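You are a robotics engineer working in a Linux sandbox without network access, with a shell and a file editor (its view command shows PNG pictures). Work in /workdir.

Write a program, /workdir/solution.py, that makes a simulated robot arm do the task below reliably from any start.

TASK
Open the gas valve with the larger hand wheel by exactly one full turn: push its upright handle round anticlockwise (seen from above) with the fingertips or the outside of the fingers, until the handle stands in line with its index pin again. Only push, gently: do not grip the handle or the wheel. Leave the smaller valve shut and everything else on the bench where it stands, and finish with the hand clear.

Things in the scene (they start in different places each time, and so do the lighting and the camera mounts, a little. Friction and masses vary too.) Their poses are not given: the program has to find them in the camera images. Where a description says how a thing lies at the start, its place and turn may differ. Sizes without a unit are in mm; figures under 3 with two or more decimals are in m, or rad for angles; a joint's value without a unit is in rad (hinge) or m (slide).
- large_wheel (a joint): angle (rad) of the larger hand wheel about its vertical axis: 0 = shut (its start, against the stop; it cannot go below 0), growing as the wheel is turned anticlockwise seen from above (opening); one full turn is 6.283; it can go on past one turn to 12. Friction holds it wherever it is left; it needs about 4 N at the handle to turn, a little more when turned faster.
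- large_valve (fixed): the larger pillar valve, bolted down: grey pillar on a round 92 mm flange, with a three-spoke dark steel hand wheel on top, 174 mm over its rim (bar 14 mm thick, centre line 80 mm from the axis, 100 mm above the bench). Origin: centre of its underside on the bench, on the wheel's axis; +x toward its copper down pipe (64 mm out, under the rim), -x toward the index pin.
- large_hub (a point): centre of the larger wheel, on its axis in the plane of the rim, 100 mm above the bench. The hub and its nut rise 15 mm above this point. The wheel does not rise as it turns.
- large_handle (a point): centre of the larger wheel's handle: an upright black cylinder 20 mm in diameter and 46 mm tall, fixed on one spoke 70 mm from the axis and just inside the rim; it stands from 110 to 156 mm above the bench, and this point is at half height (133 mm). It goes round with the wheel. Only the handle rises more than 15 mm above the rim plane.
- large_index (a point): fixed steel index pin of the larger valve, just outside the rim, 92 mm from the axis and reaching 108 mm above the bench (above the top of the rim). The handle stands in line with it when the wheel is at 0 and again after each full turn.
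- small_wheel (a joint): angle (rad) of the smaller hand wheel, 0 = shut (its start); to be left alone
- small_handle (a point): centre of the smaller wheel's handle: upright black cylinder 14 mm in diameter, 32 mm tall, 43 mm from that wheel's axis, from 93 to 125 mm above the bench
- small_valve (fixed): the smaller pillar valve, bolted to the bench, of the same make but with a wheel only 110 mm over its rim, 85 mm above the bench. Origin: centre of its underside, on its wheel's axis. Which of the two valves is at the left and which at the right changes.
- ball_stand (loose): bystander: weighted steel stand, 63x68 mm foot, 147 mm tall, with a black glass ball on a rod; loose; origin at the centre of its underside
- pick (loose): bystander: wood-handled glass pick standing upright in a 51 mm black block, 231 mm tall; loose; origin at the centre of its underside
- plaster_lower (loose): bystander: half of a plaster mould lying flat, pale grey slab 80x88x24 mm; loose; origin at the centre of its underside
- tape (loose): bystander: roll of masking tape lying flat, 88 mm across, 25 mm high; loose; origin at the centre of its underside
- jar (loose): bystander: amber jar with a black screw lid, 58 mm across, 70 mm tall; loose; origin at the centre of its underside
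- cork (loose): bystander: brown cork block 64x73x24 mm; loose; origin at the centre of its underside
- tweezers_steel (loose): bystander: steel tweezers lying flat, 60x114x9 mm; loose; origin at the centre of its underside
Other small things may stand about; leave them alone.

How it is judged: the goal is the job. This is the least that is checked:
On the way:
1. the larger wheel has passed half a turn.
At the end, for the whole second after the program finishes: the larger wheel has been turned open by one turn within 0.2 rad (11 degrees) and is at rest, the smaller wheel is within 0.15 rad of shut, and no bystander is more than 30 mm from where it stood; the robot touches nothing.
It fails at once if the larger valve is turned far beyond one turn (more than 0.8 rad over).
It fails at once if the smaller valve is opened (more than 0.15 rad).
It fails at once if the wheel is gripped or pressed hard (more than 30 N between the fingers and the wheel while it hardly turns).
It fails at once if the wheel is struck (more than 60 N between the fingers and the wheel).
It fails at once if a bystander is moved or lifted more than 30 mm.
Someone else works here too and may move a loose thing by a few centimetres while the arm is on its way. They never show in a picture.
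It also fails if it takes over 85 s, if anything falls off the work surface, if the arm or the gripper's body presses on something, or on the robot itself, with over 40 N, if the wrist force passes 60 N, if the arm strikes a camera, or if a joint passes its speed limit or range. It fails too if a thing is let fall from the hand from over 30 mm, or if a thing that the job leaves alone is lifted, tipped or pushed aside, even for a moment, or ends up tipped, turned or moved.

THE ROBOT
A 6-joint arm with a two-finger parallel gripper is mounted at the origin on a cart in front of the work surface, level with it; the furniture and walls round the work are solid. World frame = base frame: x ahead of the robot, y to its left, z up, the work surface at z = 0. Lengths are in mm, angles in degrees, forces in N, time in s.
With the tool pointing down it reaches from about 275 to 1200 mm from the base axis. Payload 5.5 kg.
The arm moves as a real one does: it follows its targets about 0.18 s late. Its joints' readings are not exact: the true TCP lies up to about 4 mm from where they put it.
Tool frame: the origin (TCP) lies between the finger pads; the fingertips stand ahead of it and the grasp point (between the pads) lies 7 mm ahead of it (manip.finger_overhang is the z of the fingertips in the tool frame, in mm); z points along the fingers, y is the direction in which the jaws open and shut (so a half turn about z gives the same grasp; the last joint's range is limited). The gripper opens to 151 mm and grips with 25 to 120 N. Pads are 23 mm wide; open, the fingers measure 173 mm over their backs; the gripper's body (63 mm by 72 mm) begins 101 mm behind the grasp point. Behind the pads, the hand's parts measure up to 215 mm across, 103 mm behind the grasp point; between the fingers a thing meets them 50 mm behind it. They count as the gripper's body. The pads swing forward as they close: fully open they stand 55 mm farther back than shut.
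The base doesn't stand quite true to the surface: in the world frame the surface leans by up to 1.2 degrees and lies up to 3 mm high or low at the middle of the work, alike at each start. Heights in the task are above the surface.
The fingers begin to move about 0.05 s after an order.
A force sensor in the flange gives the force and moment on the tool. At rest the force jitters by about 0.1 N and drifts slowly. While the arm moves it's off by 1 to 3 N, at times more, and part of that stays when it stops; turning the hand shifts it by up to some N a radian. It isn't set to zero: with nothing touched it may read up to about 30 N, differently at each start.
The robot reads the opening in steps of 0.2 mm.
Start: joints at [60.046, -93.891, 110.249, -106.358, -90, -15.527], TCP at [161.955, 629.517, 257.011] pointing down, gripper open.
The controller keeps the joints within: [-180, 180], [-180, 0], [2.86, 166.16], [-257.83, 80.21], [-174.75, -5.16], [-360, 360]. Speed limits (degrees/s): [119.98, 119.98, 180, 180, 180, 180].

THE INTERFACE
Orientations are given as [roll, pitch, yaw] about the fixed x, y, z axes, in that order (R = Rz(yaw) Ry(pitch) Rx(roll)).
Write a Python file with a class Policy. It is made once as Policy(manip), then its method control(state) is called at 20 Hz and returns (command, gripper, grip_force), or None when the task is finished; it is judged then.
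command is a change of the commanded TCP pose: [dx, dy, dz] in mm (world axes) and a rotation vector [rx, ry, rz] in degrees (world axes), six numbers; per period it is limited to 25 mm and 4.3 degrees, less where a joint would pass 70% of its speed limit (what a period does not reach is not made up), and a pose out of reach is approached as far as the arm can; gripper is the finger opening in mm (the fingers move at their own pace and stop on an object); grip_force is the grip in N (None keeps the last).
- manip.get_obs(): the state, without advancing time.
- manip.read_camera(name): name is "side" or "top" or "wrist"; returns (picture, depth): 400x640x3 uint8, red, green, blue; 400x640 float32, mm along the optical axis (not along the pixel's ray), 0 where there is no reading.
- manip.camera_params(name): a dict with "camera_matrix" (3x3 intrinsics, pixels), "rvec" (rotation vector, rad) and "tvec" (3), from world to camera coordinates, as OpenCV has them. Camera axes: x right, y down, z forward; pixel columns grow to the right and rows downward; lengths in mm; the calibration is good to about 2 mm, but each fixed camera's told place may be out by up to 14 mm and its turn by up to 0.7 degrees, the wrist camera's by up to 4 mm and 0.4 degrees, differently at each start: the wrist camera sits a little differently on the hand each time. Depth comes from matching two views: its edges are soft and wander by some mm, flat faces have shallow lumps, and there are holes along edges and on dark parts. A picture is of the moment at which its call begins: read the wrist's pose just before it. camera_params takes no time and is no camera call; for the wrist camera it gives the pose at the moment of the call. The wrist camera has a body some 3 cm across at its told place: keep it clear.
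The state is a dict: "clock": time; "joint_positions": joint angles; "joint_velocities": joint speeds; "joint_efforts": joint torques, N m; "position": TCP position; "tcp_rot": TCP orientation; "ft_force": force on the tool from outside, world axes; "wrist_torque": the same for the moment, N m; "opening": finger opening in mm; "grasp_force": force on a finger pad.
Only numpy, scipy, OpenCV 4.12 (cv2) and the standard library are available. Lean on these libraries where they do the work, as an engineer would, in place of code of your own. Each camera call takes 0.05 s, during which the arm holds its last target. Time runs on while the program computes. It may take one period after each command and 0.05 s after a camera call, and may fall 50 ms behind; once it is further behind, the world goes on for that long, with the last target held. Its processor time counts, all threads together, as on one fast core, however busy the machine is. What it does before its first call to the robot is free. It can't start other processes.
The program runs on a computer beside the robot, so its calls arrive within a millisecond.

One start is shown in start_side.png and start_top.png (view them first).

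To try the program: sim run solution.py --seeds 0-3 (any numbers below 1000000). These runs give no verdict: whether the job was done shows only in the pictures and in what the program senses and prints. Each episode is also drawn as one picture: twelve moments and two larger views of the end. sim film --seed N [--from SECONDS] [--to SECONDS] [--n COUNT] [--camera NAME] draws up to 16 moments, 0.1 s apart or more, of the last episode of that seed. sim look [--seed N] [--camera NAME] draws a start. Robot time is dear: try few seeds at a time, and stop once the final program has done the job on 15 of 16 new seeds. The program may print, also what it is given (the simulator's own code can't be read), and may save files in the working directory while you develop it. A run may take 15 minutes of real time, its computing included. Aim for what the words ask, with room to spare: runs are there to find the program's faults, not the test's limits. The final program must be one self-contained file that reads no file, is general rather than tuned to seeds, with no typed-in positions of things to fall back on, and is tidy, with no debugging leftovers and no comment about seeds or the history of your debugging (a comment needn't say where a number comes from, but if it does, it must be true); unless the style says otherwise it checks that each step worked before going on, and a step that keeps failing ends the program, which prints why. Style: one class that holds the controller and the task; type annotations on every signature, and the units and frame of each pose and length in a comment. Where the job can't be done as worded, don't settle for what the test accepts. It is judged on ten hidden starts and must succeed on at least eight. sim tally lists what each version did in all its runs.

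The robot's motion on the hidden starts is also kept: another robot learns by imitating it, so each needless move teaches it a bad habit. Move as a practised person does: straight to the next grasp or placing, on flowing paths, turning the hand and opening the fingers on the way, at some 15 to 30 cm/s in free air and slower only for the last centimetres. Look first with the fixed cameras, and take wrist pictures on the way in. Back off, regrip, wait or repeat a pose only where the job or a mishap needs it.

View /workdir/start_side.png

View /workdir/start_top.png

```bash
cd /workdir; ls -la; sim --help; sim run --help; sim look --help; python -V; nproc
```

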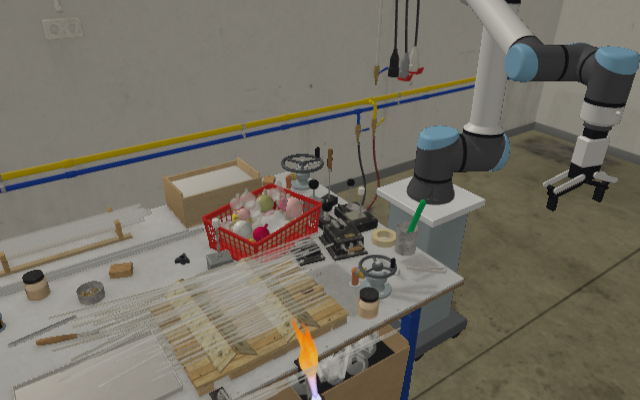

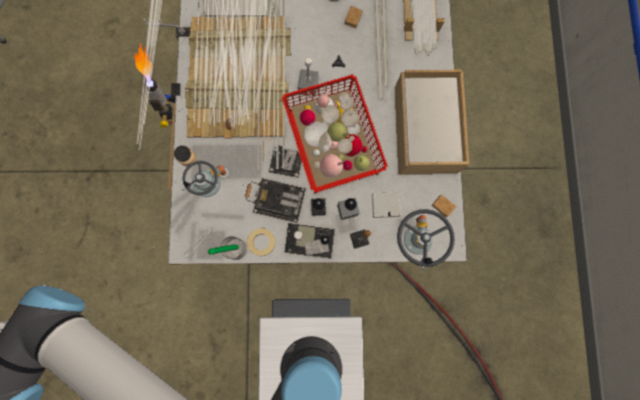

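```text
total 680
drwxr-xr-x  3 agent agent   4096 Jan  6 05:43 .
drwxr-xr-x 23 root  root    4096 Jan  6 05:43 ..
drwxr-xr-x  2 agent agent   4096 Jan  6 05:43 pics
-rw-r--r--  1 agent agent 327208 Jan  1  1970 start_side.png
-rw-r--r--  1 agent agent 354587 Jan  1  1970 start_top.png
usage: sim [-h] {run,look,film,tally} ...

positional arguments:
  {run,look,film,tally}

options:
  -h, --help            show this help message and exit
usage: sim run [-h] [--seeds SEEDS] [--film] program

positional arguments:
  program

options:
  -h, --help     show this help message and exit
  --seeds SEEDS
  --film
usage: sim look [-h] [--seed SEED] [--camera CAMERA]

options:
  -h, --help       show this help message and exit
  --seed SEED
  --camera CAMERA
Python 3.13.15
4
```

```bash
cd /workdir; for s in 1 2 3 4 5 6; do sim look --seed $s --camera top; done; sim look --seed 1 --camera wrist; sim look --seed 1; ls pics; sim film --help; sim tally
```

```text
picture: /workdir/pics/look_1.png
picture: /workdir/pics/look_2.png
picture: /workdir/pics/look_3.png
picture: /workdir/pics/look_4.png
picture: /workdir/pics/look_5.png
picture: /workdir/pics/look_6.png
picture: /workdir/pics/look_7.png
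picture: /workdir/pics/look_8.png
look_1.png
look_2.png
look_3.png
look_4.png
look_5.png
look_6.png
look_7.png
look_8.png
usage: sim film [-h] [--seed SEED] [--from START] [--to STOP] [--n N]
                [--camera CAMERA]

options:
  -h, --help       show this help message and exit
  --seed SEED
  --from START
  --to STOP
  --n N
  --camera CAMERA
no runs yet
```

```bash
cd /workdir; python -c "
import cv2,numpy as np
im=[cv2.imread(f'pics/look_{i}.png') for i in range(1,9)]
print([i.shape for i in im])
im=[cv2.resize(i,(640,400)) for i in im]
cv2.imwrite('m.png',np.vstack([np.hstack(im[i:i+2]) for i in range(0,8,2)]))"
```

View /workdir/m.png

```text
[(400, 640, 3), (400, 640, 3), (400, 640, 3), (400, 640, 3), (400, 640, 3), (400, 640, 3), (400, 640, 3), (400, 640, 3)]
```

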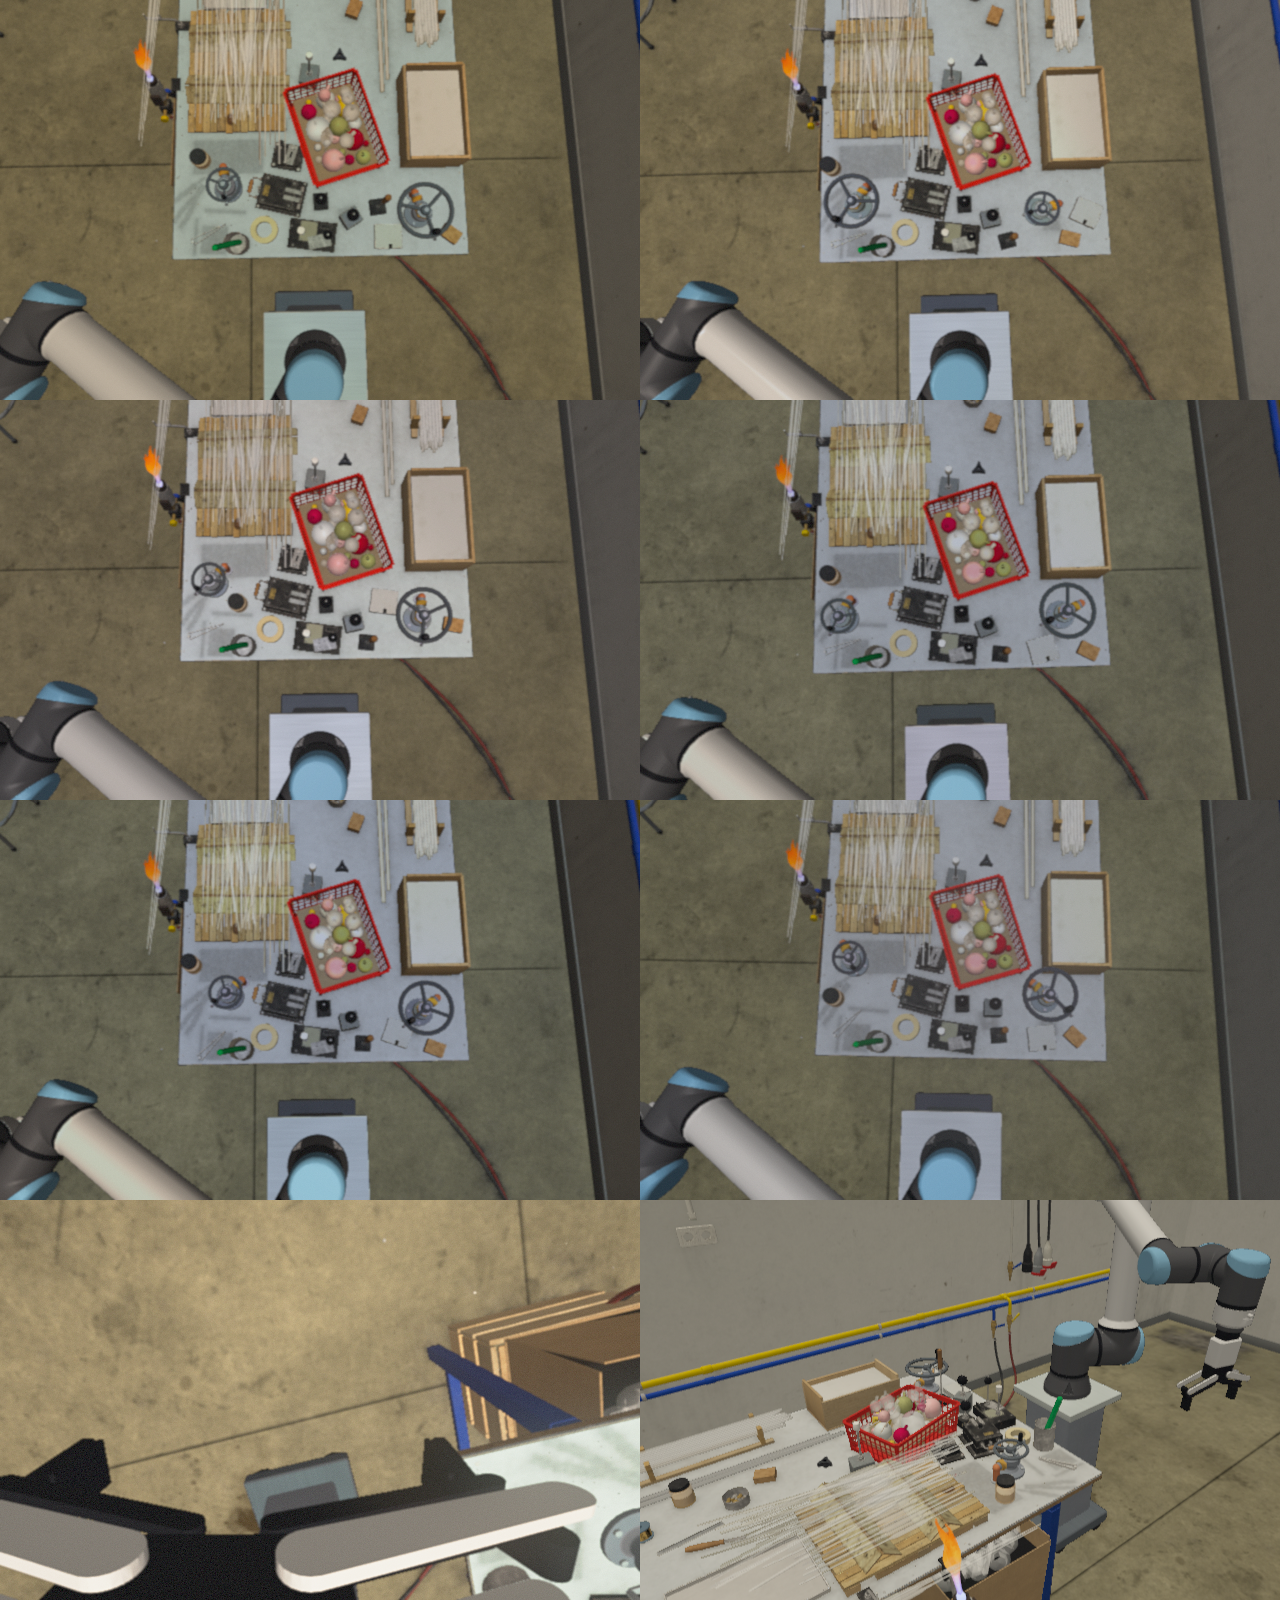

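```bash
cd /workdir; mkdir -p d; cat > probe0.py <<'E'
import numpy as np, pickle, time, os
class Policy:
    def __init__(s,m):
        s.m=m
    def control(s,st):
        m=s.m
        d={'st':st}
        for c in ('top','side','wrist'):
            d[c]=(m.camera_params(c),)+tuple(m.read_camera(c))
        n=len([f for f in os.listdir('/workdir/d') if f.startswith('p0')])
        pickle.dump(d,open(f'/workdir/d/p0_{time.time_ns()}.pkl','wb'))
        print(st,m.finger_overhang,[a for a in dir(m) if a[0]!='_'])
        for c in ('top','side','wrist'): print(d[c][0])
        return None
E
sim run probe0.py --seeds 0-5; ls d
```

```text
seed 0: ran (1.45 s)
  peaks (forces smoothed over 0.04 s; joint_speed as a share of its limit): {'wrist_N': 0.06, 'joint_speed': 0.0}
  printed:
    {'clock': 0.0, 'joint_positions': array([  60.04590868,  -93.89062135,  110.24867624, -106.35813632,
            -90.000249  ,  -15.52734989]), 'joint_velocities': array([ 0.02301029, -0.01802142, -0.09039126,  0.00512883, -0.07618837,
           -0.0044338 ]), 'joint_efforts': array([ 1.55152218e-01, -4.15804443e+01, -4.69902641e+01, -4.52033966e+00,
           -3.20148518e-02,  5.29227255e-03]), 'position': array([161.95535093, 629.51517202, 257.00953173]), 'tcp_rot': array([ 1.79999738e+02, -1.18105958e-05,  7.55732586e+01]), 'ft_force': array([  4.04431032,   7.20597414, -12.03382477]), 'wrist_torque': array([ 0.18549097, -0.2372463 , -0.07819566]), 'grasp_force': 0.0, 'opening': 150.894} 25.0 ['IKError', 'camera_params', 'finger_overhang', 'get_obs', 'read_camera']
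    {'camera_matrix': array([[432.96244525,   0.        , 316.19447174],
           [  0.        , 432.96244525, 200.32409957],
           [  0.        ,   0.        ,   1.        ]]), 'rvec': array([ 2.12853371, -2.13712263,  0.15827586]), 'tvec': array([  12.26016059,  529.77540587, 1337.77797237])}
    {'camera_matrix': array([[487.25962137,   0.        , 325.41114999],
           [  0.        , 487.25962137, 203.08211566],
           [  0.        ,   0.        ,   1.        ]]), 'rvec': array([ 0.76919659,  2.34834036, -1.36616004]), 'tvec': array([ 410.01081969,  -45.57889313, 1964.40325748])}
    {'camera_matrix': array([[384.13583911,   0.        , 319.31797025],
           [  0.        , 384.13583911, 201.5810462 ],
           [  0.        ,   0.        ,   1.        ]]), 'rvec': array([-2.81503192,  0.35767618,  0.05512278]), 'tvec': array([-23.07480389, 558.94744779, 653.58144206])}
seed 1: ran (1.45 s)
  peaks (forces smoothed over 0.04 s; joint_speed as a share of its limit): {'wrist_N': 0.06, 'joint_speed': 0.0}
  printed:
    {'clock': 0.0, 'joint_positions': array([  60.04599653,  -93.89054084,  110.24855373, -106.35822377,
            -90.00022418,  -15.52711752]), 'joint_velocities': array([-0.02203361,  0.01373138, -0.08078417,  0.02952739,  0.04915474,
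            0.05240126]), 'joint_efforts': array([ 1.57971536e-01, -4.15974927e+01, -4.69838294e+01, -4.51840891e+00,
           -1.76482337e-02,  1.21988311e-02]), 'position': array([161.9551558 , 629.5170817 , 257.01026295]), 'tcp_rot': array([ 1.79999728e+02, -1.43177190e-04,  7.55731141e+01]), 'ft_force': array([ 0.91638838, -7.27406435, -3.11399554]), 'wrist_torque': array([-0.0665681 ,  0.03202332, -0.0707031 ]), 'grasp_force': 0.0, 'opening': 150.894} 25.0 ['IKError', 'camera_params', 'finger_overhang', 'get_obs', 'read_camera']
    {'camera_matrix': array([[432.96244525,   0.        , 316.19447174],
           [  0.        , 432.96244525, 200.32409957],
           [  0.        ,   0.        ,   1.        ]]), 'rvec': array([ 2.12346237, -2.16604545,  0.13150964]), 'tvec': array([  13.13338711,  486.10017361, 1340.64717635])}
    {'camera_matrix': array([[487.25962137,   0.        , 325.41114999],
           [  0.        , 487.25962137, 203.08211566],
           [  0.        ,   0.        ,   1.        ]]), 'rvec': array([ 0.78303705,  2.35185445, -1.35264355]), 'tvec': array([ 408.58356569,  -54.58675627, 1990.53420592])}
    {'camera_matrix': array([[384.13583911,   0.        , 319.31797025],
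           [  0.        , 384.13583911, 201.5810462 ],
           [  0.        ,   0.        ,   1.        ]]), 'rvec': array([-2.81503192,  0.35767618,  0.05512278]), 'tvec': array([-23.07360188, 558.94782551, 653.58046427])}
seed 2: ran (1.45 s)
  peaks (forces smoothed over 0.04 s; joint_speed as a share of its limit): {'wrist_N': 0.06, 'joint_speed': 0.0}
  printed:
    {'clock': 0.0, 'joint_positions': array([  60.04611477,  -93.89053784,  110.24861023, -106.35814452,
            -90.00031976,  -15.52704705]), 'joint_velocities': array([-0.03015645, -0.02693699,  0.01626056,  0.05573998,  0.01759279,
           -0.0523295 ]), 'joint_efforts': array([ 1.55198923e-01, -4.16089528e+01, -4.69907722e+01, -4.52059884e+00,
           -3.08351597e-02, -9.27322015e-03]), 'position': array([161.95387776, 629.51620052, 257.00940548]), 'tcp_rot': array([1.79999673e+02, 1.61020640e-05, 7.55731618e+01]), 'ft_force': array([ -0.30745351,  -2.43938345, -10.43472457]), 'wrist_torque': array([ 0.07533995,  0.14909793, -0.03500832]), 'grasp_force': 0.0, 'opening': 150.894} 25.0 ['IKError', 'camera_params', 'finger_overhang', 'get_obs', 'read_camera']
    {'camera_matrix': array([[432.96244525,   0.        , 316.19447174],
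           [  0.        , 432.96244525, 200.32409957],
           [  0.        ,   0.        ,   1.        ]]), 'rvec': array([ 2.09444945, -2.16301704,  0.14792627]), 'tvec': array([  17.05603586,  516.8496324 , 1367.19491857])}
    {'camera_matrix': array([[487.25962137,   0.        , 325.41114999],
           [  0.        , 487.25962137, 203.08211566],
           [  0.        ,   0.        ,   1.        ]]), 'rvec': array([ 0.80303981,  2.36243171, -1.34733823]), 'tvec': array([ 418.14707902,  -88.80661484, 1990.65871933])}
    {'camera_matrix': array([[384.13583911,   0.        , 319.31797025],
           [  0.        , 384.13583911, 201.5810462 ],
           [  0.        ,   0.        ,   1.        ]]), 'rvec': array([-2.81503192,  0.35767618,  0.05512278]), 'tvec': array([-23.07429596, 558.94835253, 653.58039397])}
seed 3: ran (1.45 s)
  peaks (forces smoothed over 0.04 s; joint_speed as a share of its limit): {'wrist_N': 0.06, 'joint_speed': 0.0}
  printed:
    {'clock': 0.0, 'joint_positions': array([  60.04602957,  -93.89055364,  110.24852248, -106.3581545 ,
            -90.00010595,  -15.52716381]), 'joint_velocities': array([-0.04088355,  0.03479419, -0.01803275,  0.06870621, -0.03474369,
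           -0.037033  ]), 'joint_efforts': array([ 1.44317502e-01, -4.16282069e+01, -4.69937011e+01, -4.50601297e+00,
           -2.47001177e-02, -1.77256557e-03]), 'position': array([161.95403384, 629.517407  , 257.01062196]), 'tcp_rot': array([ 1.79999848e+02, -1.50522118e-04,  7.55731934e+01]), 'ft_force': array([3.5242089 , 0.26011655, 0.86485997]), 'wrist_torque': array([-0.00163828, -0.04636505, -0.01652101]), 'grasp_force': 0.0, 'opening': 150.894} 25.0 ['IKError', 'camera_params', 'finger_overhang', 'get_obs', 'read_camera']
    {'camera_matrix': array([[432.96244525,   0.        , 316.19447174],
           [  0.        , 432.96244525, 200.32409957],
           [  0.        ,   0.        ,   1.        ]]), 'rvec': array([ 2.12742204, -2.15534885,  0.1397596 ]), 'tvec': array([  -1.73560944,  507.70473748, 1366.80492886])}
    {'camera_matrix': array([[487.25962137,   0.        , 325.41114999],
           [  0.        , 487.25962137, 203.08211566],
           [  0.        ,   0.        ,   1.        ]]), 'rvec': array([ 0.74687297,  2.36427906, -1.33686695]), 'tvec': array([ 405.09461686,  -57.81881409, 1976.52756645])}
    {'camera_matrix': array([[384.13583911,   0.        , 319.31797025],
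           [  0.        , 384.13583911, 201.5810462 ],
           [  0.        ,   0.        ,   1.        ]]), 'rvec': array([-2.81503192,  0.35767618,  0.05512278]), 'tvec': array([-23.07480046, 558.94816322, 653.58083037])}
seed 4: ran (1.45 s)
  peaks (forces smoothed over 0.04 s; joint_speed as a share of its limit): {'wrist_N': 0.06, 'joint_speed': 0.0}
  printed:
    {'clock': 0.0, 'joint_positions': array([  60.04601723,  -93.89053715,  110.24858542, -106.35808406,
            -90.00020586,  -15.5271698 ]), 'joint_velocities': array([-0.01668113,  0.01767344, -0.04368857,  0.00316317, -0.05193985,
            0.01106055]), 'joint_efforts': array([ 1.52931593e-01, -4.16190402e+01, -4.69937593e+01, -4.51544313e+00,
           -4.24621351e-02, -7.02259514e-03]), 'position': array([161.95422275, 629.51615589, 257.00956047]), 'tcp_rot': array([1.79999792e+02, 2.06268402e-05, 7.55731870e+01]), 'ft_force': array([-9.08202457, -1.00911661, -2.60375343]), 'wrist_torque': array([-0.00095557,  0.28399856, -0.08349966]), 'grasp_force': 0.0, 'opening': 150.894} 25.0 ['IKError', 'camera_params', 'finger_overhang', 'get_obs', 'read_camera']
    {'camera_matrix': array([[432.96244525,   0.        , 316.19447174],
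           [  0.        , 432.96244525, 200.32409957],
           [  0.        ,   0.        ,   1.        ]]), 'rvec': array([ 2.09120532, -2.17293342,  0.16448143]), 'tvec': array([  13.08179924,  524.53585264, 1319.55280853])}
    {'camera_matrix': array([[487.25962137,   0.        , 325.41114999],
           [  0.        , 487.25962137, 203.08211566],
           [  0.        ,   0.        ,   1.        ]]), 'rvec': array([ 0.70539102,  2.36707947, -1.34829513]), 'tvec': array([ 441.28409151,  -20.74609379, 1976.74615592])}
    {'camera_matrix': array([[384.13583911,   0.        , 319.31797025],
           [  0.        , 384.13583911, 201.5810462 ],
           [  0.        ,   0.        ,   1.        ]]), 'rvec': array([-2.81503192,  0.35767618,  0.05512278]), 'tvec': array([-23.07278124, 558.94757905, 653.58022903])}
seed 5: ran (1.45 s)
  peaks (forces smoothed over 0.04 s; joint_speed as a share of its limit): {'wrist_N': 0.06, 'joint_speed': 0.0}
  printed:
    {'clock': 0.0, 'joint_positions': array([  60.04603619,  -93.8906303 ,  110.24856258, -106.35828847,
            -90.00018917,  -15.52728018]), 'joint_velocities': array([ 0.00813758,  0.07099332, -0.05691733, -0.02589885, -0.00180052,
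           -0.00545795]), 'joint_efforts': array([ 1.54217581e-01, -4.16428683e+01, -4.70067814e+01, -4.50945084e+00,
           -4.59515422e-02,  6.14464066e-03]), 'position': array([161.95463237, 629.51750031, 257.01127306]), 'tcp_rot': array([ 1.79999722e+02, -2.92545047e-04,  7.55733164e+01]), 'ft_force': array([ 1.41301635, -8.38981749, -1.72577968]), 'wrist_torque': array([-0.51015318, -0.15828848,  0.33522235]), 'grasp_force': 0.0, 'opening': 150.894} 25.0 ['IKError', 'camera_params', 'finger_overhang', 'get_obs', 'read_camera']
    {'camera_matrix': array([[432.96244525,   0.        , 316.19447174],
           [  0.        , 432.96244525, 200.32409957],
           [  0.        ,   0.        ,   1.        ]]), 'rvec': array([ 2.09916922, -2.15569208,  0.17073668]), 'tvec': array([   7.83900549,  516.69775766, 1352.83805143])}
    {'camera_matrix': array([[487.25962137,   0.        , 325.41114999],
           [  0.        , 487.25962137, 203.08211566],
           [  0.        ,   0.        ,   1.        ]]), 'rvec': array([ 0.81616033,  2.3442917 , -1.34321173]), 'tvec': array([ 390.20847361,  -82.22333306, 1987.5968972 ])}
    {'camera_matrix': array([[384.13583911,   0.        , 319.31797025],
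           [  0.        , 384.13583911, 201.5810462 ],
           [  0.        ,   0.        ,   1.        ]]), 'rvec': array([-2.81503192,  0.35767618,  0.05512278]), 'tvec': array([-23.0751651 , 558.94822861, 653.58097437])}
6 run
p0_1799214287129216978.pkl
p0_1799214287383349709.pkl
p0_1799214287821793546.pkl
p0_1799214288605454467.pkl
p0_1799214291769330227.pkl
p0_1799214292535661977.pkl
```

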